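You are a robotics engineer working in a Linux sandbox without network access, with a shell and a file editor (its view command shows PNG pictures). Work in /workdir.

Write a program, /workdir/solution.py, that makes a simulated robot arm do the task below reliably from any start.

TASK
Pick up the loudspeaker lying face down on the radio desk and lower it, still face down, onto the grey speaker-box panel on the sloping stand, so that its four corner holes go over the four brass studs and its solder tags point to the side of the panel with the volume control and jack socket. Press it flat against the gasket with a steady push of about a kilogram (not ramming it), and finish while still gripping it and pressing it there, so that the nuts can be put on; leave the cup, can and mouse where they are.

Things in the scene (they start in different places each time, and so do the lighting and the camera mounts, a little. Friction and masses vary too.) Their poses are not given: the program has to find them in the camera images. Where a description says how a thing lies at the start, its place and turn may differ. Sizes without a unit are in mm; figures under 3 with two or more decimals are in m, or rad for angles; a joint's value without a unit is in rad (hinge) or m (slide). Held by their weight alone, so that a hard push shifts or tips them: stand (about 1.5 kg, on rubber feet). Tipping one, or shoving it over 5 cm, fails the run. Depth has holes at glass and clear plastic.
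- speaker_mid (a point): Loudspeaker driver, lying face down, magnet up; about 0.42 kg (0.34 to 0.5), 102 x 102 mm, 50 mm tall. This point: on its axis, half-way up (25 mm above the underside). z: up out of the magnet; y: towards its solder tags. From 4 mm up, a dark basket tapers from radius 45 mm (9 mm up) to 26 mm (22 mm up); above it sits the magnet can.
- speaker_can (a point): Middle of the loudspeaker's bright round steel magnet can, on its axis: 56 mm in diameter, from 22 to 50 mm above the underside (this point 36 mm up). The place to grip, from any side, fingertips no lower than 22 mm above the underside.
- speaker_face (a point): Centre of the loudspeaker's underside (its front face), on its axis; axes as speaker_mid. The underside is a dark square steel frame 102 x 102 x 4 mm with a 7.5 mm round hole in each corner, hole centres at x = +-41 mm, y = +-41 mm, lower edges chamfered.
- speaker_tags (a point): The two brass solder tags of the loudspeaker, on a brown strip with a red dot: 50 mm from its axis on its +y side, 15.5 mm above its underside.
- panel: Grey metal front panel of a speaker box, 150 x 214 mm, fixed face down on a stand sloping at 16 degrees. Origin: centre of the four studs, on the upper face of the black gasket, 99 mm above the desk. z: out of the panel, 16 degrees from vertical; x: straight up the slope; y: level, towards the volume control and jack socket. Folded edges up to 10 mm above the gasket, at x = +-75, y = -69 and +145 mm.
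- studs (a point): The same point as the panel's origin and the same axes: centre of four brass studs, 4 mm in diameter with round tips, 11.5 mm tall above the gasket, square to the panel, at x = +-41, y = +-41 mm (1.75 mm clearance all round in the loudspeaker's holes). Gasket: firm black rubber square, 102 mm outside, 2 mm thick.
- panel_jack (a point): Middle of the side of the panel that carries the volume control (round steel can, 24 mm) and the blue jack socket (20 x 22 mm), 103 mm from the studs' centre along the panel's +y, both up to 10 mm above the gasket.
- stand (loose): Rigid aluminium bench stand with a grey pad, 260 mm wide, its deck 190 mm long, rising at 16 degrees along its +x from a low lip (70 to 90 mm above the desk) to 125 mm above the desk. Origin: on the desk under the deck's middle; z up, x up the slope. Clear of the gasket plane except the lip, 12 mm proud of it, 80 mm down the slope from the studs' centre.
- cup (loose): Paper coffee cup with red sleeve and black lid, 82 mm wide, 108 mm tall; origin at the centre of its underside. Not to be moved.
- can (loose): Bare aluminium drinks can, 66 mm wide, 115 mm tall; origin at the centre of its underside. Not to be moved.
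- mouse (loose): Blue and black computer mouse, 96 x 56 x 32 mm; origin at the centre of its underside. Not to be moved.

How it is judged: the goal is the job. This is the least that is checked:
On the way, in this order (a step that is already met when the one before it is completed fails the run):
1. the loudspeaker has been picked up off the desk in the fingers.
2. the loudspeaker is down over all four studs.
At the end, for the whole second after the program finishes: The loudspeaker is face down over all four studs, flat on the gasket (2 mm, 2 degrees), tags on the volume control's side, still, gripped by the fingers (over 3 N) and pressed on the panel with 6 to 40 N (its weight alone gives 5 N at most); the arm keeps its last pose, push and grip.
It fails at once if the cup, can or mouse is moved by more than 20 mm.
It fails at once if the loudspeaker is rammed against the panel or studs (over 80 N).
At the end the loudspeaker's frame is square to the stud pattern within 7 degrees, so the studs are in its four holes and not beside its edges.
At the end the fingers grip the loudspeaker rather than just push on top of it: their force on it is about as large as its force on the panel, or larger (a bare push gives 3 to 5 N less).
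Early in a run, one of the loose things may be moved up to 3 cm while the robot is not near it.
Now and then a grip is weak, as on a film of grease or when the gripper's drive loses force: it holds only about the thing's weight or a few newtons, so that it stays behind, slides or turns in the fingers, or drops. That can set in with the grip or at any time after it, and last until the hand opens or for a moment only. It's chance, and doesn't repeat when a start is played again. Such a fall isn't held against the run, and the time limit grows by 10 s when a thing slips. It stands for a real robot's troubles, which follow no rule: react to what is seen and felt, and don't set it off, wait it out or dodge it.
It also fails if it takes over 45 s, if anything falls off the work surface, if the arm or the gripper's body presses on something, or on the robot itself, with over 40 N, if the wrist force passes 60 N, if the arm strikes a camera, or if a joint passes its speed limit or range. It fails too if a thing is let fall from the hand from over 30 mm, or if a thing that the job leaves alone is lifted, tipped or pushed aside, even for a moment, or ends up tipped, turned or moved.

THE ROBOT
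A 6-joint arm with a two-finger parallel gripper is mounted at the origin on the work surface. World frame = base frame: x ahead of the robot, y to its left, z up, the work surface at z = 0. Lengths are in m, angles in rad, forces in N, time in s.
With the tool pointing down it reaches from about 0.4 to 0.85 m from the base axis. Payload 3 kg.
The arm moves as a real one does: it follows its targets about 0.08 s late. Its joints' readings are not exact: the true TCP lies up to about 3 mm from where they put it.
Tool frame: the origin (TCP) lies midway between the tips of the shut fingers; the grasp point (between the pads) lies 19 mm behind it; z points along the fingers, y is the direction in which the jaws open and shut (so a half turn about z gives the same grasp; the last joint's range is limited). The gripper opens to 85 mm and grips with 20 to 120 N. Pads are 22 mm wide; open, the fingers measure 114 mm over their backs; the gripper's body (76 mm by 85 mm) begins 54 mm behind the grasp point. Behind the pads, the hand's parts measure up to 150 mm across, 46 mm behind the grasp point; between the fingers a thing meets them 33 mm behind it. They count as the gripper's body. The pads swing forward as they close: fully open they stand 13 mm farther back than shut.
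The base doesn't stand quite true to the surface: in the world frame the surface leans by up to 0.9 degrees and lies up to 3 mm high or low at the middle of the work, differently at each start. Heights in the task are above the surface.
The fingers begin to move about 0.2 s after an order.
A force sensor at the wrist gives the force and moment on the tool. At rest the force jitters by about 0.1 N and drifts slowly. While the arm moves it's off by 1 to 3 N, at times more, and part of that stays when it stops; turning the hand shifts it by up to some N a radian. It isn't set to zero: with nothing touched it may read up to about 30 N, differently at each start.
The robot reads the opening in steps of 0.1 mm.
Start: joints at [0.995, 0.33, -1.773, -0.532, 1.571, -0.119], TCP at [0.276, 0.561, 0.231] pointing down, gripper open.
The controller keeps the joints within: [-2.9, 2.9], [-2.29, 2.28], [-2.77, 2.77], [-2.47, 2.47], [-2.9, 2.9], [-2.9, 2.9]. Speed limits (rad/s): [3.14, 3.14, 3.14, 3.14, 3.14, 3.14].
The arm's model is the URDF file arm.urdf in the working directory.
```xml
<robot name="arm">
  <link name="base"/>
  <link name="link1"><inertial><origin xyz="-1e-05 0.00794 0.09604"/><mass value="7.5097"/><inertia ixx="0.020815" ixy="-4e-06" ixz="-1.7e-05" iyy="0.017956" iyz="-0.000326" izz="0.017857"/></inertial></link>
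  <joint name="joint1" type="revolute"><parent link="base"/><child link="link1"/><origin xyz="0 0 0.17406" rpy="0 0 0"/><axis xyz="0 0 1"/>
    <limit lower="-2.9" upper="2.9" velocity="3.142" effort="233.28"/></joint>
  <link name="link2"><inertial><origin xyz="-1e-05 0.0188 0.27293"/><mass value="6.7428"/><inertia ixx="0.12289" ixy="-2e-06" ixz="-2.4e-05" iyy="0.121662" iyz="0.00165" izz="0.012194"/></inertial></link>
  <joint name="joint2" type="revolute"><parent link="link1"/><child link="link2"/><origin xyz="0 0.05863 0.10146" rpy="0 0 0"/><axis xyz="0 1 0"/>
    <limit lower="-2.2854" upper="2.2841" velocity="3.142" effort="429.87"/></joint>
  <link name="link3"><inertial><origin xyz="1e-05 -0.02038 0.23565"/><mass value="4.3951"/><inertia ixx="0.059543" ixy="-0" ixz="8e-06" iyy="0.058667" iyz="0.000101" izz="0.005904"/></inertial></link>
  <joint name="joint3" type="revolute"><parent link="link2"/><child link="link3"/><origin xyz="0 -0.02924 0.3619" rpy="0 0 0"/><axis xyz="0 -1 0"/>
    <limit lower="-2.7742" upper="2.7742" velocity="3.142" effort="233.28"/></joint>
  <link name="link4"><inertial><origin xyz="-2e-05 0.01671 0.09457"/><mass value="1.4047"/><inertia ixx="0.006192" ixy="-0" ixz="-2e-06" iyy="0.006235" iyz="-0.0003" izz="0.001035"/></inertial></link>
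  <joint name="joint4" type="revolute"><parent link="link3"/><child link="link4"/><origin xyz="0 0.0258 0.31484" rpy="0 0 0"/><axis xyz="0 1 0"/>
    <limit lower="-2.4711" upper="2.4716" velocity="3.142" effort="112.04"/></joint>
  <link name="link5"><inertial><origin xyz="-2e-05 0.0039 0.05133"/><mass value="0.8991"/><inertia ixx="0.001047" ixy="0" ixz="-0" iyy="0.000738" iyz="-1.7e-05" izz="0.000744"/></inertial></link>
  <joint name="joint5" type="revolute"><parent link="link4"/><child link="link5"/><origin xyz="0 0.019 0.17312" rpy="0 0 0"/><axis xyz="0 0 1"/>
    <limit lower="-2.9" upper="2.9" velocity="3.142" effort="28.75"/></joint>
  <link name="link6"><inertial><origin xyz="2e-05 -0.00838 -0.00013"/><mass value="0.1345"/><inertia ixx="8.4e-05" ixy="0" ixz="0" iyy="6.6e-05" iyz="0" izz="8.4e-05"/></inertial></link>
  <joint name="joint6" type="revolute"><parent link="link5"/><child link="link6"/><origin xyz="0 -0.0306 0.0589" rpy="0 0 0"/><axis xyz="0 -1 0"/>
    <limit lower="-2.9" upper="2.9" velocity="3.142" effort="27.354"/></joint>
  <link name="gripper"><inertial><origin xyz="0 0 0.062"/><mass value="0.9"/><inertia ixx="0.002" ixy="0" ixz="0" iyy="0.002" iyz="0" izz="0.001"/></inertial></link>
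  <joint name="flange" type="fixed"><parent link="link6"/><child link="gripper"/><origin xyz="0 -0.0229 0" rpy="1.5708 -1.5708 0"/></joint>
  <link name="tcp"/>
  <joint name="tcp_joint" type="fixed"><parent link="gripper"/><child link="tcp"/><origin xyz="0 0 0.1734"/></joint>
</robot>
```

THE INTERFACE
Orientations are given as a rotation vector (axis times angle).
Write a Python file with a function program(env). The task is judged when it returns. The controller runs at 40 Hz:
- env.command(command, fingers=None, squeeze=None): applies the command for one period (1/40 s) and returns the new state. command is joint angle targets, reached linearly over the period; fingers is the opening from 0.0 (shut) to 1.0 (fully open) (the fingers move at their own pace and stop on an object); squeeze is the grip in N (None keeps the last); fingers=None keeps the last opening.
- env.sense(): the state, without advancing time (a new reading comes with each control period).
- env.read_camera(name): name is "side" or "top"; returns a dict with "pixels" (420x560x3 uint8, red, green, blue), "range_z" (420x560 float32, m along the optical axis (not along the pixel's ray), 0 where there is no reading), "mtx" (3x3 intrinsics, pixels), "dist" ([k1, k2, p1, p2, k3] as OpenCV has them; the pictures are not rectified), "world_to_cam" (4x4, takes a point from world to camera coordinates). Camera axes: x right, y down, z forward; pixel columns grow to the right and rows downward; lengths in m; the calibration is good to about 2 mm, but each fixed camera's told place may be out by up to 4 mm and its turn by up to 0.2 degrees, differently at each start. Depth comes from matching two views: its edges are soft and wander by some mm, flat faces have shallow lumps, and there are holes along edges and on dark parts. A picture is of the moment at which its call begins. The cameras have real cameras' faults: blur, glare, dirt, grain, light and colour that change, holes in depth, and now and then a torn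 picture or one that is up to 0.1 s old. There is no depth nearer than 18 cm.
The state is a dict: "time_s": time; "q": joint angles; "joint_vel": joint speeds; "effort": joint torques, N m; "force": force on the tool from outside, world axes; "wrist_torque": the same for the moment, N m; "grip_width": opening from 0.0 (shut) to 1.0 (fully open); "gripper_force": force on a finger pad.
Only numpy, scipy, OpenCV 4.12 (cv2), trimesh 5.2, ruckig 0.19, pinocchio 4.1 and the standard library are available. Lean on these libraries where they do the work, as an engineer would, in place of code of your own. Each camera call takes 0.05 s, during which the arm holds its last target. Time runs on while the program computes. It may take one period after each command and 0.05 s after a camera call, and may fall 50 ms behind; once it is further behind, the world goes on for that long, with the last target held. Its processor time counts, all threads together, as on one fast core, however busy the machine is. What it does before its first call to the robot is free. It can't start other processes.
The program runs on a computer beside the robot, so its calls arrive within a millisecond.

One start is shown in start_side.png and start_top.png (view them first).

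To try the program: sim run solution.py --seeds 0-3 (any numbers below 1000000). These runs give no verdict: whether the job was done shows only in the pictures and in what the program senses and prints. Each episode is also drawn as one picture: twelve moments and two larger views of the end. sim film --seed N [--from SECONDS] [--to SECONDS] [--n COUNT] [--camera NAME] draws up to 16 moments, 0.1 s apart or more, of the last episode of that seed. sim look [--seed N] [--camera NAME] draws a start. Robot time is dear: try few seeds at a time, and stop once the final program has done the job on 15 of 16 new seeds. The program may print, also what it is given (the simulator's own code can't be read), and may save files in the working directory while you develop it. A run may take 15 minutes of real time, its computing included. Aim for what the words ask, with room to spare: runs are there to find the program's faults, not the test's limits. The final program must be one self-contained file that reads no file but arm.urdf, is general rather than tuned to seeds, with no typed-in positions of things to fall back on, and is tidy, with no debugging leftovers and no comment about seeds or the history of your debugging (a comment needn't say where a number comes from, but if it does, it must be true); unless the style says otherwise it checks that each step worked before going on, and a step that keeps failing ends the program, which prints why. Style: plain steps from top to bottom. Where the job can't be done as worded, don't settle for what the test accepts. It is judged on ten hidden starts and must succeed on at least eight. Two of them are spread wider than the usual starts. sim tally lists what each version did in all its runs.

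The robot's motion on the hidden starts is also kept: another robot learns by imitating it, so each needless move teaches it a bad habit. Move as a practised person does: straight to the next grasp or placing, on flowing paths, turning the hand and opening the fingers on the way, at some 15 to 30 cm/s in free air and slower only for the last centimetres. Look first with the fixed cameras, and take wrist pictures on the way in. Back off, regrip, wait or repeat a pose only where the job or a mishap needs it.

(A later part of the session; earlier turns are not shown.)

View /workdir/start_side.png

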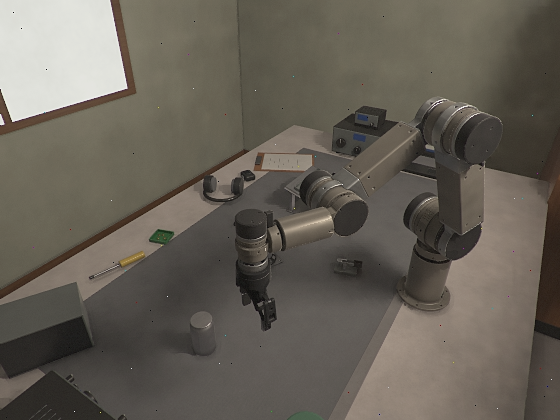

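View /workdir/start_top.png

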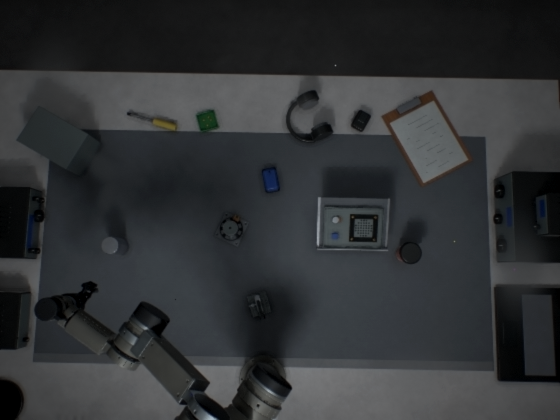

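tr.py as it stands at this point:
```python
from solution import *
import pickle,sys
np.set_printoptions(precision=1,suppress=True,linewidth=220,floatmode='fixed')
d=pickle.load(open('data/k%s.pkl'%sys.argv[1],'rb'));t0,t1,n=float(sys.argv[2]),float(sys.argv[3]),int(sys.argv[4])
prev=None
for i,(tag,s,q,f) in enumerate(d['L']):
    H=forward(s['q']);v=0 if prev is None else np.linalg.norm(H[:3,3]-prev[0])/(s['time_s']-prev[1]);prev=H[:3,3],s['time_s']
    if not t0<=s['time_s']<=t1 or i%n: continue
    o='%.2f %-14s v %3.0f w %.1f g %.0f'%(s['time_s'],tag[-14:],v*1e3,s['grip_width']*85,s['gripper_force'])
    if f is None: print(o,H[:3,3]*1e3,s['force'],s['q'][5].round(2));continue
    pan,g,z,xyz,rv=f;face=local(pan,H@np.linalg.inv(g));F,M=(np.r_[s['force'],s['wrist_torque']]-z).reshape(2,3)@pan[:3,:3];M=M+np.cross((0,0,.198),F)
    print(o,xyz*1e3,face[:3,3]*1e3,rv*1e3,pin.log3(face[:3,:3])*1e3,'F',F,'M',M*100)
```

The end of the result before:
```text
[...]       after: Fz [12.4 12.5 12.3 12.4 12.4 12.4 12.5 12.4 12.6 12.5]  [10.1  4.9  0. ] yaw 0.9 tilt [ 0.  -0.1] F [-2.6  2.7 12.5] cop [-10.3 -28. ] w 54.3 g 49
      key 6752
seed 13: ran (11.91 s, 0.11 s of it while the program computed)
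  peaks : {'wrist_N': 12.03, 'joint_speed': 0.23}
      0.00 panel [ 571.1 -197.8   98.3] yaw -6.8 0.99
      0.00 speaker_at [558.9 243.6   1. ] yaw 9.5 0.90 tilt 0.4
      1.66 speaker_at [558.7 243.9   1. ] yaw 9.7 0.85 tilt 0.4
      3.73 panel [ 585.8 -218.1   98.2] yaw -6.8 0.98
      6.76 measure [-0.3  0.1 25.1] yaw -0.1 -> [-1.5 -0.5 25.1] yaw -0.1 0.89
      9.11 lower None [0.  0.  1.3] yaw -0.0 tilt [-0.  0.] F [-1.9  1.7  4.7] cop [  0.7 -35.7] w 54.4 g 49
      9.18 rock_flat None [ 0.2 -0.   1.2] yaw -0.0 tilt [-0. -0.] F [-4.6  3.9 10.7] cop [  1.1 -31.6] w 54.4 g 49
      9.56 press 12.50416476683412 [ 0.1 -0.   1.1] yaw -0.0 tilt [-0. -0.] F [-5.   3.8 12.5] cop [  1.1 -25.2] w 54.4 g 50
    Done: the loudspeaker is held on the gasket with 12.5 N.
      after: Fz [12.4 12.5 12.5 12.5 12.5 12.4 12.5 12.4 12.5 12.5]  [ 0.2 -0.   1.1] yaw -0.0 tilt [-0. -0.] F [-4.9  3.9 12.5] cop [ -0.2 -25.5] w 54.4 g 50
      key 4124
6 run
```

```bash
cd /workdir; python tr.py 6752 1.7 4.6 3 | cut -c1-100; python tr.py 6752 15.1 21.7 5 | cut -c1-6,15-20,28-
```

```bash
cd /workdir; python tr.py 8780 3.9 5.2 2 | cut -c1-100;python tr.py 8780 9.5 13.6 5 | cut -c1-100; python tr.py 8780 14.3 21.2 5 | cut -c1-6,15-20,28-; python hv.py 6752 8780
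```

View /workdir/pics/t.png

```text
1.75 speaker/follow v 278 w 85.0 g 0 [533.2 337.5 200.9] [ 5.1 21.7 -5.8] -0.27
1.82 speaker/follow v 279 w 85.0 g 0 [548.6 324.2 196.3] [ 6.4 22.0 -5.3] -0.27
1.90 speaker/follow v 279 w 85.0 g 0 [564.0 311.0 191.2] [ 6.5 23.2 -5.7] -0.26
2.02 speaker/follow v 159 w 85.0 g 0 [582.5 295.5 184.0] [ 5.0 24.0 -4.8] -0.25
2.10 speaker/follow v 260 w 85.0 g 0 [595.8 285.2 178.3] [ 7.8 22.8 -5.3] -0.25
2.17 speaker/follow v 278 w 85.0 g 0 [610.2 272.9 170.1] [ 6.8 22.5 -5.3] -0.24
2.25 speaker/follow v 280 w 85.0 g 0 [624.4 260.7 160.5] [ 6.8 22.0 -5.7] -0.24
2.33 speaker/follow v 282 w 85.0 g 0 [637.8 249.2 149.1] [ 6.4 21.3 -5.6] -0.24
2.40 speaker/follow v 280 w 85.0 g 0 [649.8 238.9 135.3] [ 7.4 21.4 -6.0] -0.24
2.48 speaker/follow v 280 w 85.0 g 0 [659.6 230.5 118.8] [ 7.4 21.4 -5.1] -0.25
2.55 speaker/follow v 278 w 85.0 g 0 [666.7 224.5 100.2] [ 6.9 21.6 -5.0] -0.26
2.62 speaker/follow v 248 w 85.0 g 0 [670.6 220.9  81.2] [ 6.1 22.8 -6.2] -0.26
2.70 speaker/follow v 179 w 85.0 g 0 [672.2 219.4  66.3] [ 6.4 22.5 -7.0] -0.26
2.77 speaker/follow v 120 w 85.0 g 0 [673.1 218.8  56.1] [ 5.9 21.6 -6.2] -0.27
2.85 speaker/follow v  84 w 85.0 g 0 [673.9 218.5  49.0] [ 6.6 22.5 -6.0] -0.27
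2.92 speaker/follow v  62 w 85.0 g 0 [674.4 218.5  43.9] [ 6.4 22.1 -5.8] -0.27
3.00 speaker/follow v  43 w 85.0 g 0 [674.7 218.5  40.3] [ 6.6 22.1 -5.8] -0.27
3.08 speaker/follow v  36 w 85.0 g 0 [674.9 218.5  37.4] [ 6.5 22.0 -5.3] -0.27
3.15 speaker/follow v  38 w 85.0 g 0 [675.0 218.5  34.6] [ 6.2 21.9 -5.5] -0.27
3.23 speaker/follow v  36 w 85.0 g 0 [675.1 218.5  31.8] [ 6.1 22.0 -5.6] -0.27
3.30 speaker/follow v  33 w 85.0 g 0 [675.1 218.5  29.2] [ 5.8 22.4 -5.6] -0.27
3.38 speaker/follow v  29 w 85.0 g 0 [675.3 217.9  27.0] [ 6.5 21.3 -5.8] -0.27
3.45 r/shut_fingers v  16 w 85.0 g 0 [675.3 218.0  25.5] [ 6.2 22.3 -5.4] -0.27
3.52 r/shut_fingers v   9 w 85.0 g 0 [675.3 218.0  24.7] [ 6.2 22.3 -5.5] -0.27
3.60 r/shut_fingers v   1 w 85.0 g 0 [675.2 218.0  24.4] [ 6.2 22.4 -5.6] -0.27
3.67 r/shut_fingers v   1 w 81.5 g 0 [675.2 218.0  24.4] [ 6.3 22.4 -5.6] -0.27
3.75 r/shut_fingers v   2 w 75.5 g 0 [675.2 217.9  24.4] [ 6.3 22.4 -5.7] -0.27
3.83 r/shut_fingers v   2 w 69.6 g 0 [675.2 218.0  24.4] [ 6.2 22.3 -5.6] -0.27
3.90 r/shut_fingers v   2 w 63.6 g 0 [675.2 217.9  24.4] [ 6.2 22.6 -5.6] -0.27
3.98 r/shut_fingers v   1 w 57.5 g 0 [675.3 217.7  24.4] [ 6.1 22.3 -5.6] -0.27
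4.05 r/shut_fingers v   4 w 51.6 g 6 [675.5 217.7  24.7] [ 4.8 23.2  0.5] -0.27
4.12 p_aside/follow v   2 w 49.7 g 41 [675.8 217.9  25.0] [ 0.1 21.7 13.9] -0.27
4.20 p_aside/follow v   1 w 49.7 g 41 [675.8 217.9  25.0] [ 0.4 21.6 13.7] -0.27
4.28 p_aside/follow v  28 w 42.1 g 0 [676.1 217.9  26.1] [ 6.0 22.8 -6.6] -0.27
4.35 p_aside/follow v  83 w 51.6 g 0 [676.3 217.9  30.7] [ 6.4 22.7 -7.4] -0.27
4.42 p_aside/follow v 170 w 62.4 g 0 [676.7 218.0  41.4] [ 6.2 22.2 -6.7] -0.27
4.50 p_aside/follow v 227 w 73.0 g 0 [677.0 218.1  57.3] [ 6.3 21.9 -6.3] -0.27
4.58 p_aside/follow v 253 w 82.7 g 0 [675.8 219.0  75.6] [ 6.9 21.6 -5.2] -0.27
15.18 h/sinkw 54.4 g 49 [-0.0 -0.0  1.6] [ 0.1 -0.0  2.1] [0.0 0.0 0.0] [-0.1 -0.3  0.1] F [-4.5 -1.9  6.5] M [ 35.8 -10.8  12.7]
15.31 t/sinkw 54.4 g 50 [-0.0 -0.0  1.5] [ 0.2 -0.1  2.0] [1.7 0.0 0.0] [-0.2 -0.6  0.1] F [-8.0 -1.9 13.0] M [69.0 -9.8 20.6]
15.43 t/sinkw 54.4 g 50 [-0.0 -0.0  1.5] [ 0.2 -0.1  2.0] [4.3 0.0 0.0] [-0.3 -0.7  0.1] F [-8.2 -1.9 13.1] M [ 71.6 -14.6  22.1]
15.56 t/sinkw 54.4 g 50 [-0.0 -0.0  1.5] [ 0.2 -0.1  2.0] [7.5 0.0 0.0] [-0.3 -0.7  0.0] F [-8.0 -1.9 13.1] M [ 69.2 -10.0  20.9]
15.68 t/sinkw 54.4 g 49 [-0.0 -0.0  1.3] [0.8 0.2 2.2] [10.6 -0.0  0.0] [ 1.2 -1.9  0.1] F [-5.5 -3.8  2.9] M [16.3 -7.7 18.6]
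15.81 h/sinkw 54.4 g 50 [-0.0 -0.0  1.2] [1.0 0.3 1.7] [10.6 -0.0  0.0] [ 2.1 -2.1  0.1] F [-6.0 -4.9 15.8] M [55.3 -8.8 18.8]
15.93 h/sinkw 54.4 g 50 [-0.0 -0.0  1.6] [1.0 0.4 1.7] [10.6 -0.0  0.0] [ 2.3 -2.1  0.1] F [-6.0 -6.0 16.5] M [ 55.9 -14.0  18.6]
16.06 h/sinkw 54.4 g 50 [-0.0 -0.0  1.9] [1.0 0.3 1.7] [10.6 -0.0  0.0] [ 2.3 -2.1  0.0] F [-6.0 -6.0 16.5] M [ 55.9 -16.1  17.6]
16.18 h/sinkw 54.4 g 50 [-0.0 -0.0  2.3] [1.0 0.4 1.7] [10.6 -0.0  0.0] [ 2.3 -2.1  0.1] F [-5.9 -5.9 16.4] M [ 54.6 -12.4  18.2]
16.31 h/sinkw 54.4 g 50 [-0.0 -0.0  2.7] [1.0 0.3 1.7] [10.6 -0.0  0.0] [ 2.2 -2.1  0.0] F [-6.0 -6.0 16.4] M [ 57.3 -10.8  20.7]
16.43 h/sinkw 54.4 g 50 [-0.0 -0.0  3.1] [1.0 0.4 1.7] [10.6 -0.0  0.0] [ 2.3 -2.1  0.1] F [-6.1 -6.0 16.5] M [ 55.7 -16.3  20.0]
16.56 h/sinkw 54.4 g 50 [-0.0 -0.0  3.4] [1.0 0.4 1.7] [10.6 -0.0  0.0] [ 2.3 -2.2  0.0] F [-6.0 -6.1 16.5] M [ 58.1 -14.7  18.5]
16.68 h/sinkw 54.4 g 50 [-0.0 -0.0  3.8] [1.0 0.4 1.7] [10.6 -0.0  0.0] [ 2.3 -2.1  0.0] F [-5.9 -5.9 16.5] M [ 55.9 -11.9  20.3]
16.81 freezew 54.4 g 49 [-0.0 -0.0  4.0] [1.0 0.4 1.8] [10.6 -0.0  0.0] [ 2.2 -2.2  0.2] F [-7.9 -7.1  9.8] M [ 53.1 -24.6  20.1]
16.93 e/holdw 54.4 g 49 [-0.0 -0.0  4.0] [3.0 1.6 1.3] [10.6 -0.0  0.0] [ 0.3 -4.9  3.7] F [-5.9 -4.2  9.1] M [43.2  1.4  8.9]
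17.06 s/holdw 54.4 g 49 [2.5 1.4 1.5] [3.2 1.7 1.4] [ 1.4 -4.0  2.6] [ 0.2 -5.2  3.9] F [-4.8 -2.7  6.9] M [40.1 -1.7  7.0]
17.18 h/sinkw 54.4 g 49 [2.5 1.4 1.4] [3.1 1.7 1.3] [ 1.4 -4.0  2.6] [ 0.3 -5.1  3.8] F [-5.0 -2.6  6.7] M [35.7 -4.1  9.7]
17.31 h/sinkw 54.4 g 49 [2.5 1.4 1.1] [3.2 1.7 1.4] [ 1.4 -4.0  2.6] [ 0.2 -5.2  3.8] F [-4.9 -2.7  6.8] M [38.0 -4.1  8.6]
17.43 freezew 54.4 g 50 [2.5 1.4 1.0] [3.3 1.6 1.1] [ 1.4 -4.0  2.6] [ 0.0 -5.8  4.0] F [-11.0  -4.8  19.3] M [104.7 -14.5   8.4]
17.56 e/holdw 54.4 g 49 [2.5 1.4 1.0] [5.0 2.4 1.2] [ 1.4 -4.0  2.6] [-2.7 -8.1  6.9] F [-5.2 -3.6  4.0] M [20.0  3.5 11.5]
17.68 s/holdw 54.4 g 49 [4.5 2.2 1.2] [5.1 2.5 1.2] [-1.8 -7.4  6.1] [-2.8 -8.3  7.1] F [-4.4 -3.0  3.3] M [25.1  7.2 10.8]
17.81 h/sinkw 54.4 g 49 [4.5 2.2 1.0] [5.0 2.5 1.1] [-1.8 -7.4  6.1] [-2.8 -8.2  7.1] F [-4.6 -3.0  3.4] M [24.8  3.5 11.0]
17.93 h/sinkw 54.4 g 52 [4.5 2.2 0.8] [5.0 2.4 0.7] [-1.8 -7.4  6.1] [-2.9 -8.5  7.0] F [-3.9 -8.3 30.4] M [128.7  16.8   8.7]
18.06 h/sinkw 54.4 g 51 [4.5 2.2 1.5] [5.1 2.4 0.8] [-1.8 -7.4  6.1] [-3.1 -9.2  7.1] F [-8.1 -5.3 23.6] M [104.9   7.8  11.7]
18.18 h/sinkw 54.4 g 51 [4.5 2.2 2.1] [5.1 2.4 0.8] [-1.8 -7.4  6.1] [-3.1 -9.1  7.1] F [-8.1 -5.4 23.7] M [107.3   6.7  11.0]
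18.31 h/sinkw 54.4 g 51 [4.5 2.2 2.7] [5.1 2.4 0.8] [-1.8 -7.4  6.1] [-3.1 -9.2  7.1] F [-8.1 -5.3 23.6] M [103.4   5.0   9.8]
18.43 h/sinkw 54.4 g 50 [4.5 2.2 3.3] [5.1 2.4 0.8] [-1.8 -7.4  6.1] [-3.1 -9.2  7.1] F [-8.4 -4.7 19.7] M [94.3  3.1 12.2]
18.56 freezew 54.4 g 50 [4.5 2.2 3.4] [6.1 2.9 0.8] [-1.8 -7.4  6.1] [ -4.8 -10.3   8.9] F [-5.8 -4.9 12.5] M [66.5 10.8  0.5]
18.68 s/holdw 54.4 g 49 [6.5 3.0 0.7] [7.2 3.3 0.7] [ -5.2 -11.1   9.5] [ -6.2 -12.2  10.6] F [-4.9 -2.7  7.3] M [42.3 15.1  6.7]
18.81 s/holdw 54.4 g 49 [6.5 3.0 0.7] [7.2 3.3 0.7] [ -5.2 -11.1   9.5] [ -6.3 -12.3  10.6] F [-4.9 -2.6  7.2] M [44.3 16.6  6.6]
18.93 h/sinkw 54.4 g 49 [6.5 3.0 0.6] [7.2 3.3 0.7] [ -5.2 -11.1   9.5] [ -6.3 -12.3  10.6] F [-4.8 -2.6  7.2] M [44.1 17.8  6.6]
19.06 h/sinkw 54.4 g 49 [6.5 3.0 0.3] [7.2 3.3 0.7] [ -5.2 -11.1   9.5] [ -6.3 -12.3  10.5] F [-4.8 -2.6  7.2] M [45.1 18.0  5.6]
19.18 h/sinkw 54.4 g 50 [6.5 3.0 0.7] [7.3 3.2 0.5] [ -5.2 -11.1   9.5] [ -6.5 -12.8  10.6] F [-6.4 -4.2 20.4] M [92.4 16.9  5.1]
19.31 h/sinkw 54.4 g 50 [6.5 3.0 1.2] [7.2 3.3 0.4] [ -5.2 -11.1   9.5] [ -6.4 -12.7  10.7] F [-6.4 -4.1 20.4] M [90.1 17.6  3.4]
19.43 h/sinkw 54.4 g 50 [6.5 3.0 1.8] [7.3 3.3 0.5] [ -5.2 -11.1   9.5] [ -6.4 -12.8  10.7] F [-6.4 -4.2 20.4] M [91.2 18.2  5.7]
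19.56 h/sinkw 54.4 g 50 [6.5 3.0 2.3] [7.2 3.3 0.4] [ -5.2 -11.1   9.5] [ -6.4 -12.8  10.6] F [-6.3 -4.1 20.4] M [89.8 18.2  5.4]
19.68 h/sinkw 54.4 g 50 [6.5 3.0 2.9] [7.3 3.3 0.4] [ -5.2 -11.1   9.5] [ -6.4 -12.8  10.7] F [-6.2 -4.1 20.4] M [89.8 21.8  5.0]
19.81 freezew 54.4 g 49 [6.5 3.0 3.3] [7.3 3.3 0.6] [ -5.2 -11.1   9.5] [ -6.5 -13.0  10.7] F [-7.5 -1.8 10.6] M [53.9 17.8 12.4]
19.93 freezew 54.4 g 49 [6.5 3.0 3.3] [9.0 4.1 0.4] [ -5.2 -11.1   9.5] [ -9.2 -15.4  13.7] F [-6.4 -4.1 10.7] M [49.2 15.8  4.3]
20.06 s/holdw 54.4 g 49 [8.7 4.0 0.4] [9.4 4.2 0.4] [ -8.7 -14.9  13.2] [ -9.7 -16.1  14.3] F [-5.2 -2.3  7.5] M [38.4 12.7  1.3]
20.18 p/waitw 54.4 g 49 [8.7 4.0 0.4] [9.4 4.2 0.4] [ -8.7 -14.9  13.2] [ -9.8 -16.1  14.3] F [-5.2 -2.3  7.5] M [37.7 12.6 -0.9]
20.31 p/waitw 54.4 g 49 [8.7 4.0 0.4] [9.4 4.2 0.3] [ -8.7 -14.9  13.2] [ -9.8 -16.0  14.3] F [-5.2 -2.4  7.5] M [39.1 13.9  0.4]
20.43 p/waitw 63.8 g 0 [8.7 4.0 0.4] [9.5 4.3 0.4] [ -8.7 -14.9  13.2] [ -9.7 -16.2  14.3] F [ 1.9 -0.3  5.7] M [ 7.1  9.4 -2.1]
20.56 p/waitw 76.5 g 0 [8.7 4.0 0.4] [9.5 4.3 0.4] [ -8.7 -14.9  13.2] [ -9.7 -16.2  14.3] F [ 1.5 -0.1  4.9] M [ 4.1  4.0 -2.4]
20.68 followw 76.5 g 0 [8.7 4.0 0.4] [9.4 4.3 0.4] [ -8.7 -14.9  13.2] [ -9.7 -16.2  14.2] F [ 1.4 -0.1  4.8] M [ 1.1  1.4 -2.8]
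20.81 followw 76.5 g 0 [8.7 4.0 0.4] [11.2  3.8  1.1] [ -8.7 -14.9  13.2] [-10.2 -17.9  14.4] F [ 1.8 -0.5  4.8] M [13.2  6.7 -3.3]
20.93 followw 76.5 g 0 [8.7 4.0 0.4] [10.6  4.7  0.3] [ -8.7 -14.9  13.2] [-2.8 -3.3 13.4] F [0.5 0.4 4.1] M [ -4.7 -11.3  -0.2]
21.06 p/tarew 76.5 g 0 [8.7 4.0 0.4] [10.5  5.0  0.7] [ -8.7 -14.9  13.2] [-1.2 -1.7 14.9] F [ 1.4 -0.3  4.7] M [ 8.1  1.1 -0.4]
21.18 ingersw 76.5 g 0 [8.7 4.0 0.4] [10.7  5.1  1.2] [ -8.7 -14.9  13.2] [-0.8 -1.9 14.9] F [ 1.2 -0.1  3.8] M [ 2.7 22.5 -0.2]
21.31 ingersw 75.0 g 0 [8.7 4.0 0.4] [10.7  5.2  1.4] [ -8.7 -14.9  13.2] [-0.5 -2.0 16.1] F [ 1.9 -0.2  4.5] M [ 3.7 31.8  0.1]
21.43 ingersw 65.0 g 0 [8.7 4.0 0.4] [9.9 5.4 1.0] [ -8.7 -14.9  13.2] [-0.0 -0.5 16.1] F [1.3 0.0 3.8] M [-1.9 25.0 -0.1]
21.56 ingersw 55.2 g 15 [8.7 4.0 0.4] [10.0  5.0  1.2] [ -8.7 -14.9  13.2] [-0.4 -1.0 15.5] F [ 0.6 -2.9 15.6] M [ 2.9 10.1  2.9]
21.68 h/sinkw 54.4 g 45 [ 9.4  4.3 -0.3] [10.1  4.8 -0.0] [-0.0 -0.0 14.2] [-0.5 -1.4 15.4] F [-4.6  2.3 14.6] M [-14.2  15.6   4.6]
```

```text
3.90 r/shut_fingers v   7 w 71.6 g 0 [664.6 224.0  22.4] [ -8.8  -6.3 -12.9] -0.39
3.95 r/shut_fingers v   1 w 67.5 g 0 [664.6 224.0  22.4] [ -8.8  -6.2 -12.9] -0.39
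4.00 r/shut_fingers v   2 w 63.6 g 0 [664.6 224.0  22.4] [ -8.7  -6.2 -12.9] -0.39
4.05 r/shut_fingers v   9 w 59.6 g 2 [664.5 224.3  22.4] [-12.1  -2.9 -10.5] -0.39
4.10 r/shut_fingers v   8 w 55.6 g 3 [664.7 224.1  22.5] [ -5.6  -9.5 -12.1] -0.39
4.20 carry/follow   v   0 w 54.4 g 46 [665.0 224.1  22.8] [-12.5  -7.2  -0.2] -0.39
4.25 carry/follow   v   1 w 54.4 g 46 [665.0 224.2  22.8] [-12.5  -7.2  -0.1] -0.39
4.30 carry/follow   v   5 w 54.4 g 48 [664.9 224.1  22.7] [ -7.6  -6.1 -12.0] -0.39
4.35 carry/follow   v  29 w 54.4 g 46 [665.2 224.2  23.5] [ -9.1  -5.8 -17.1] -0.39
4.40 carry/follow   v  62 w 54.4 g 42 [665.3 224.2  26.1] [ -9.6  -5.7 -17.2] -0.39
4.45 carry/follow   v 115 w 54.1 g 42 [665.3 224.3  31.1] [ -9.1  -5.7 -17.7] -0.39
4.50 carry/follow   v 170 w 53.5 g 43 [665.6 224.3  38.9] [ -9.6  -5.5 -16.9] -0.39
4.55 carry/follow   v 211 w 48.9 g 0 [665.9 224.3  49.0] [ -8.6  -6.1 -12.9] -0.39
4.60 y/follow/brake v 238 w 41.3 g 0 [665.7 224.3  60.7] [ -8.6  -6.0 -13.1] -0.39
4.65 y/follow/brake v 232 w 33.4 g 0 [665.4 224.2  72.5] [ -9.1  -6.1 -12.8] -0.39
4.70 y/follow/brake v 200 w 25.6 g 0 [665.8 224.3  83.1] [ -8.5  -6.7 -11.4] -0.38
4.75 y/follow/brake v 124 w 17.6 g 0 [665.5 224.2  90.4] [ -8.7  -6.5 -11.8] -0.38
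4.80 step_aside     v  63 w 9.5 g 0 [664.9 224.1  94.2] [ -9.2  -6.1 -11.8] -0.38
4.85 p_aside/follow v  18 w 1.6 g 0 [664.6 224.1  95.6] [ -9.0  -5.9 -12.6] -0.37
4.90 p_aside/follow v   6 w 0.0 g 0 [664.4 224.0  96.0] [ -8.8  -5.8 -12.8] -0.37
4.95 p_aside/follow v  12 w 0.0 g 0 [664.1 223.9  96.4] [ -9.0  -6.0 -13.0] -0.37
5.00 p_aside/follow v  36 w 2.4 g 0 [663.6 223.9  97.8] [ -9.6  -6.3 -14.5] -0.37
5.05 p_aside/follow v  90 w 9.6 g 0 [663.6 223.9 101.7] [ -9.0  -6.3 -14.4] -0.37
5.10 p_aside/follow v 141 w 16.9 g 0 [663.8 223.9 108.1] [ -8.5  -6.1 -13.3] -0.37
5.15 p_aside/follow v 182 w 24.4 g 0 [663.8 224.0 116.6] [ -8.4  -8.6 -13.4] -0.37
5.20 p_aside/follow v 225 w 31.9 g 0 [663.0 225.8 127.2] [ -9.2  -6.2 -13.0] -0.37
9.58 r/shut_fingers v   1 w 63.6 g 0 [667.3 221.1  22.6] [ -9.0  -6.3 -12.7] -0.39
9.71 r/shut_fingers v  11 w 54.4 g 46 [667.4 221.1  22.8] [-11.0  -7.0   4.2] -0.39
9.88 carry/follow   v   3 w 54.4 g 47 [667.5 221.1  23.0] [-10.6  -6.7  -8.8] -0.39
10.01 carry/follow   v  83 w 54.3 g 48 [667.5 221.1  27.9] [ -9.3  -5.8 -20.2] -0.39
10.13 carry/follow   v 207 w 54.3 g 48 [667.4 221.1  47.9] [ -9.1  -6.1 -18.5] -0.39
10.26 carry/follow   v 269 w 54.3 g 48 [666.4 220.9  78.7] [ -8.5  -5.9 -18.1] -0.38
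10.38 carry/follow   v 281 w 54.3 g 48 [664.8 218.5 112.8] [ -8.7  -5.3 -18.5] -0.33
10.51 carry/follow   v 253 w 54.3 g 48 [661.1 209.1 144.3] [ -9.5  -5.5 -17.4] -0.21
10.63 carry/follow   v 228 w 54.3 g 48 [654.2 190.9 167.0] [ -8.3  -6.2 -17.1] -0.07
10.76 carry/follow   v 208 w 54.3 g 48 [644.9 168.7 178.6] [ -9.5  -6.6 -16.9] 0.08
10.88 carry/follow   v 192 w 54.3 g 48 [636.2 146.7 185.6] [ -8.6  -7.2 -17.3] 0.25
11.01 carry/follow   v 183 w 54.3 g 48 [627.8 125.4 190.3] [ -9.0  -6.5 -18.2] 0.41
11.13 carry/follow   v 168 w 54.3 g 48 [619.9 105.2 193.7] [-10.1  -6.5 -17.2] 0.58
11.26 carry/follow   v 165 w 54.3 g 48 [612.2  86.1 196.5] [ -8.3  -6.3 -18.0] 0.75
11.38 carry/follow   v 161 w 54.3 g 48 [604.7  67.3 198.7] [ -9.4  -7.3 -17.9] 0.92
11.51 carry/follow   v 159 w 54.3 g 48 [597.3  48.7 200.5] [ -9.7  -7.3 -17.5] 1.09
11.63 carry/follow   v 162 w 54.3 g 48 [589.9  30.2 202.1] [-10.7  -6.7 -18.6] 1.26
11.76 carry/follow   v 163 w 54.0 g 52 [582.5  11.5 203.3] [ -9.4  -5.7 -18.6] 1.43
11.88 carry/follow   v 167 w 54.0 g 52 [575.0  -7.6 204.4] [-10.2  -5.7 -17.2] 1.59
12.01 carry/follow   v 173 w 54.0 g 52 [567.2 -27.2 205.3] [ -9.4  -6.5 -16.9] 1.75
12.13 carry/follow   v 181 w 54.0 g 52 [559.1 -47.7 205.9] [-10.2  -5.0 -18.4] 1.91
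12.26 carry/follow   v 194 w 54.0 g 52 [550.5 -69.6 206.3] [ -9.4  -6.8 -18.1] 2.06
12.38 carry/follow   v 212 w 54.0 g 52 [541.3 -93.3 206.3] [ -9.0  -4.6 -18.0] 2.2
12.51 carry/follow   v 237 w 54.0 g 52 [ 531.1 -119.7  205.9] [ -9.2  -5.3 -18.3] 2.32
12.63 carry/follow   v 264 w 54.0 g 52 [ 519.8 -149.2  204.7] [ -9.0  -4.9 -18.0] 2.41
12.76 carry/follow   v 277 w 54.0 g 52 [ 508.0 -181.3  202.9] [ -8.8  -6.4 -18.0] 2.44
12.88 carry/follow   v 275 w 54.0 g 52 [ 495.9 -213.2  196.5] [ -9.8  -5.9 -17.3] 2.4
13.01 carry/follow   v 212 w 54.0 g 52 [ 489.5 -239.1  181.9] [-10.6  -7.8 -17.5] 2.35
13.13 carry/follow   v 119 w 54.0 g 52 [ 491.4 -245.5  164.5] [ -9.8  -5.8 -18.1] 2.35
13.26 carry/follow   v  65 w 54.0 g 52 [ 493.7 -246.3  154.6] [ -9.1  -6.6 -18.4] 2.35
13.38 carry/follow   v  27 w 54.0 g 52 [ 495.2 -246.1  149.9] [ -9.8  -5.9 -18.1] 2.35
13.51 carry/follow   v   7 w 54.0 g 52 [ 495.7 -246.1  148.2] [ -9.6  -5.8 -18.0] 2.35
14.41 sink  w 54.0 g 52 [ 0.0  0.0 16.4] [ 0.8  0.4 17.3] [0.0 0.0 0.0] [0.1 0.6 1.4] F [ 0.3 -0.3  0.0] M [4.7 7.6 0.6]
14.53 r/sinkw 54.0 g 52 [ 0.0  0.0 14.8] [ 0.3  0.3 15.7] [0.0 0.0 0.0] [ 0.5 -0.6  0.7] F [1.4 0.4 0.5] M [0.3 3.2 8.1]
14.66 r/sinkw 54.0 g 52 [ 0.2  0.0 13.3] [-0.0  0.2 14.2] [0.0 0.0 1.2] [ 0.7 -0.5  0.8] F [2.2 0.7 1.0] M [ 3.5 -6.0 12.3]
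14.78 r/sinkw 54.0 g 52 [ 0.4  0.0 11.8] [-0.1  0.0 12.6] [0.0 0.0 3.3] [ 0.9 -0.4  0.9] F [2.4 1.7 0.9] M [ 3.0 -8.9 18.2]
14.91 r/sinkw 54.0 g 52 [ 0.6  0.1 10.3] [ 0.4 -0.2 11.3] [0.0 0.0 5.5] [ 0.6 -0.8  2.9] F [1.2 0.6 0.8] M [-5.8  2.2  7.2]
15.03 r/sinkw 54.0 g 52 [0.6 0.1 8.8] [0.6 0.2 9.6] [0.0 0.0 5.6] [ 1.1 -0.6  4.9] F [0.3 0.3 0.3] M [-6.2  4.7  0.6]
15.16 r/sinkw 54.0 g 52 [0.6 0.1 7.3] [0.7 0.3 8.1] [0.0 0.0 5.6] [ 0.8 -0.4  5.8] F [-0.5  0.6  2.0] M [6.0 0.8 7.4]
15.28 r/sinkw 54.0 g 53 [0.4 0.2 7.1] [ 0.5 -0.0  7.3] [0.0 0.0 7.0] [-0.2 -0.2  6.0] F [-3.0  1.8  6.5] M [ 21.7 -16.0  15.2]
15.41 r/sinkw 54.0 g 52 [0.2 0.3 6.9] [ 0.7 -0.2  7.4] [0.0 0.0 9.1] [-0.9 -0.8  7.7] F [-1.0  1.0  4.3] M [ 15.1 -14.8   7.5]
15.53 r/sinkw 54.0 g 52 [0.1 0.4 6.7] [ 0.7 -0.2  7.3] [0.0 0.0 9.7] [-1.1 -1.1  9.3] F [-2.0  1.1  5.8] M [ 19.0 -20.5  11.2]
15.66 r/sinkw 54.0 g 52 [-0.0  0.3  6.5] [ 0.3 -0.1  7.0] [ 0.0  0.0 10.0] [-1.0 -0.8  9.4] F [ 1.2 -2.3  6.0] M [ 14.7 -16.9 -11.7]
15.78 r/sinkw 54.0 g 53 [ 0.2 -0.1  6.5] [ 0.3 -0.1  6.9] [0.0 0.0 9.6] [-0.9 -0.8  9.4] F [ 2.9 -4.9 13.0] M [ 37.2 -18.0  -7.5]
15.91 r/sinkw 54.0 g 53 [ 0.5 -0.8  6.6] [ 0.3 -0.1  6.9] [0.0 0.0 9.6] [-0.9 -0.8  9.4] F [ 2.9 -5.0 13.2] M [ 36.9 -19.7  -8.5]
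16.03 r/sinkw 54.0 g 53 [ 0.8 -1.3  6.7] [ 0.3 -0.1  6.9] [0.0 0.0 9.6] [-1.0 -0.8  9.4] F [ 2.9 -4.9 13.0] M [ 35.1 -19.2  -8.9]
16.16 r/sinkw 54.0 g 53 [ 1.1 -1.3  6.9] [ 0.3 -0.1  6.9] [0.0 0.0 9.6] [-1.0 -0.8  9.3] F [ 2.9 -5.0 13.1] M [ 36.3 -19.4 -10.1]
16.43 hop_tow 54.0 g 53 [ 3.1 -1.2 11.6] [ 2.0  0.0 11.5] [-0.0 -0.0 24.8] [-1.0 -0.8 24.7] F [ 2.9 -5.0 13.1] M [ 36.1 -17.4  -9.2]
16.56 hop_tow 54.0 g 53 [ 3.1 -1.2 12.2] [ 2.0  0.0 11.5] [-0.0 -0.0 24.8] [-1.0 -0.9 24.7] F [ 2.9 -5.0 13.0] M [ 36.4 -18.6  -8.6]
16.68 hop_tow 54.0 g 53 [ 3.1 -1.2 13.4] [ 2.0  0.0 11.5] [-0.0 -0.0 24.8] [-0.9 -0.7 24.7] F [ 3.7 -5.8 14.6] M [ 37.0 -19.6 -10.0]
16.81 hop_tow 54.0 g 53 [ 3.1 -1.2 14.0] [ 1.7  0.4 11.5] [-0.0 -0.0 24.8] [ 0.7  0.7 24.3] F [ 4.4 -5.6 11.0] M [ 15.6 -19.2  -8.9]
16.93 hop_tow 54.0 g 53 [ 2.7 -1.0 14.0] [ 1.6  0.4 11.5] [-0.0 -0.0 21.4] [ 0.9  1.0 24.2] F [ 5.0 -5.9 11.7] M [ 13.3 -15.6  -7.6]
17.06 hop_tow 54.0 g 53 [ 1.4 -0.5 14.0] [ 1.6  0.4 11.5] [-0.0 -0.0 11.3] [ 1.0  1.0 23.6] F [ 4.3 -5.2 12.1] M [ 15.2 -17.0   3.9]
17.18 r/sinkw 54.0 g 53 [ 2.1 -0.2 14.3] [ 0.9  1.1 11.4] [-0.0 -0.0  9.1] [ 1.8  1.8 15.6] F [ 6.8 -7.3 15.2] M [  3.1 -16.4  37.6]
17.31 r/sinkw 54.0 g 53 [ 2.1 -0.1 14.4] [ 0.9  1.0 11.5] [-0.0 -0.0 14.1] [ 1.7  1.7 15.3] F [ 5.7 -6.2 10.5] M [  3.2 -15.5  31.7]
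17.43 r/sinkw 54.0 g 53 [ 2.1 -0.1 14.4] [ 0.9  1.1 11.5] [-0.0 -0.0 18.5] [ 1.7  1.8 18.2] F [ 5.8 -6.7 10.6] M [  8.0 -20.3 -12.4]
17.56 r/sinkw 54.0 g 53 [ 2.1 -0.1 14.5] [ 0.9  1.1 11.5] [-0.0 -0.0 17.4] [ 1.7  1.8 19.5] F [ 5.5 -5.5 11.1] M [  2.0 -15.1 -16.7]
17.68 r/sinkw 54.0 g 53 [ 2.1 -0.1 14.5] [ 0.9  1.1 11.5] [-0.0 -0.0 16.0] [ 1.8  1.8 19.4] F [ 5.4 -5.5 11.2] M [ -0.4 -16.8 -17.4]
17.81 r/sinkw 54.0 g 53 [ 2.1 -0.1 14.6] [ 0.9  1.1 11.5] [-0.0 -0.0 14.5] [ 1.8  1.8 19.4] F [ 5.3 -5.4 11.3] M [ -0.9 -18.1 -16.1]
18.08 freezew 54.0 g 55 [-0.8 -0.2  3.1] [-1.8  0.9  6.7] [ 0.0 -0.0  3.2] [0.3 1.7 9.3] F [-6.0 -2.2 30.3] M [ 36.1 -38.3 -28.6]
18.21 s/holdw 54.0 g 54 [-1.7  0.8 -0.2] [-1.6  0.7  6.7] [-0.2  1.4  9.6] [-0.9  0.6  9.8] F [-8.8  2.8 26.2] M [ 46.2 -40.6 -21.2]
18.33 s/holdw 54.0 g 54 [-1.7  0.8 -0.2] [-1.6  0.7  6.8] [-0.2  1.4  9.6] [-1.0  0.5  9.8] F [-8.7  2.9 26.2] M [ 44.9 -38.2 -20.5]
18.46 h/sinkw 54.0 g 54 [-1.7  0.8  0.3] [-1.6  0.7  6.8] [-0.2  1.4  9.6] [-1.1  0.6  9.9] F [-8.8  2.9 26.1] M [ 45.7 -38.8 -22.3]
18.58 h/sinkw 54.0 g 54 [-1.7  0.8  0.9] [-1.6  0.7  6.7] [-0.2  1.4  9.6] [-1.0  0.6  9.8] F [-8.9  3.0 26.1] M [ 44.0 -40.4 -21.8]
18.71 h/sinkw 54.0 g 55 [-1.7  0.8  1.6] [-1.7  0.8  6.7] [-0.2  1.4  9.6] [-0.9  0.7  9.7] F [-3.4 -2.6 30.0] M [ 47.5 -34.6 -24.4]
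18.83 h/sinkw 54.0 g 53 [-1.7  0.8  2.1] [-1.6  0.8  6.9] [-0.2  1.4  9.6] [-1.0  0.5  9.9] F [-2.9 -2.3 12.0] M [ 35.6 -27.9  -8.1]
18.96 freezew 54.0 g 55 [-1.7  0.8  2.1] [-1.4  0.7  6.7] [-0.2  1.4  9.6] [-1.9 -0.4 11.2] F [-9.3  1.0 30.9] M [ 65.0 -39.2 -17.0]
19.08 s/holdw 54.0 g 54 [-1.4  0.7 -0.2] [-1.2  0.6  6.7] [-1.9 -0.4 11.2] [-2.4 -1.0 11.4] F [-9.5  4.7 26.2] M [ 74.2 -40.4 -13.6]
19.21 s/holdw 54.0 g 54 [-1.4  0.7 -0.2] [-1.2  0.6  6.7] [-1.9 -0.4 11.2] [-2.5 -1.0 11.4] F [-9.5  4.7 26.1] M [ 72.9 -41.5 -15.8]
19.33 h/sinkw 54.0 g 54 [-1.4  0.7  0.4] [-1.2  0.7  6.7] [-1.9 -0.4 11.2] [-2.5 -1.1 11.5] F [-9.5  4.6 26.1] M [ 76.3 -41.5 -14.1]
19.46 h/sinkw 54.0 g 55 [-1.4  0.7  1.0] [-1.3  0.7  6.7] [-1.9 -0.4 11.2] [-2.5 -1.0 11.4] F [-4.9  0.1 29.3] M [ 69.3 -37.4 -17.7]
19.58 h/sinkw 54.0 g 55 [-1.4  0.7  1.7] [-1.3  0.7  6.7] [-1.9 -0.4 11.2] [-2.4 -1.0 11.4] F [-4.8 -0.1 29.3] M [ 75.9 -37.0 -16.1]
19.71 freezew 54.0 g 53 [-1.4  0.7  2.1] [-1.2  0.7  6.9] [-1.9 -0.4 11.2] [-2.6 -1.3 12.4] F [-2.5  0.2 10.6] M [ 41.0 -29.4   1.8]
19.83 freezew 54.0 g 55 [-1.4  0.7  2.1] [-0.9  0.6  6.6] [-1.9 -0.4 11.2] [-3.7 -2.2 13.1] F [-11.1   3.4  32.8] M [ 98.9 -46.2 -10.0]
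19.96 s/holdw 54.0 g 54 [-1.0  0.6 -0.3] [-0.8  0.6  6.6] [-3.4 -1.9 13.0] [-4.0 -2.7 13.3] F [-8.3  3.7 25.9] M [ 97.5 -42.1  -2.2]
20.08 h/sinkw 54.0 g 54 [-1.0  0.6 -0.2] [-0.8  0.6  6.6] [-3.4 -1.9 13.0] [-4.0 -2.7 13.3] F [-8.2  3.7 25.9] M [ 98.4 -39.9  -1.6]
20.21 h/sinkw 54.0 g 54 [-1.0  0.6  0.5] [-0.8  0.5  6.6] [-3.4 -1.9 13.0] [-4.0 -2.7 13.2] F [-8.2  3.6 25.9] M [ 98.8 -38.5   0.0]
20.33 h/sinkw 54.0 g 54 [-1.0  0.6  1.1] [-0.8  0.5  6.6] [-3.4 -1.9 13.0] [-4.1 -2.7 13.3] F [-8.2  3.7 25.8] M [ 98.3 -37.3  -0.9]
20.46 h/sinkw 54.0 g 54 [-1.0  0.6  1.7] [-0.8  0.5  6.7] [-3.4 -1.9 13.0] [-4.1 -2.7 13.3] F [-8.2  3.7 25.9] M [ 95.6 -38.9  -1.6]
20.58 freezew 54.0 g 53 [-1.0  0.6  2.1] [-0.6  0.6  6.9] [-3.4 -1.9 13.0] [-4.3 -3.0 15.0] F [-3.9  1.6 11.8] M [ 66.7 -34.3  12.8]
20.71 e/holdw 54.0 g 55 [-1.0  0.6  2.1] [-0.3  0.4  6.6] [-3.4 -1.9 13.0] [-5.5 -4.2 15.6] F [-9.7  3.3 29.7] M [116.1 -38.4   2.4]
20.83 s/holdw 54.0 g 54 [-0.4  0.5 -0.3] [-0.2  0.4  6.6] [-5.1 -3.6 15.4] [-5.6 -4.4 15.7] F [-8.4  3.5 26.4] M [113.0 -35.5   8.8]
20.96 p/waitw 54.0 g 54 [-0.4  0.5 -0.3] [-0.2  0.4  6.6] [-5.1 -3.6 15.4] [-5.6 -4.4 15.7] F [-8.4  3.4 26.5] M [115.7 -34.5   8.2]
21.08 p/waitw 54.0 g 54 [-0.4  0.5 -0.3] [-0.2  0.4  6.6] [-5.1 -3.6 15.4] [-5.6 -4.4 15.7] F [-8.3  3.5 26.5] M [114.9 -36.7   9.9]
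```

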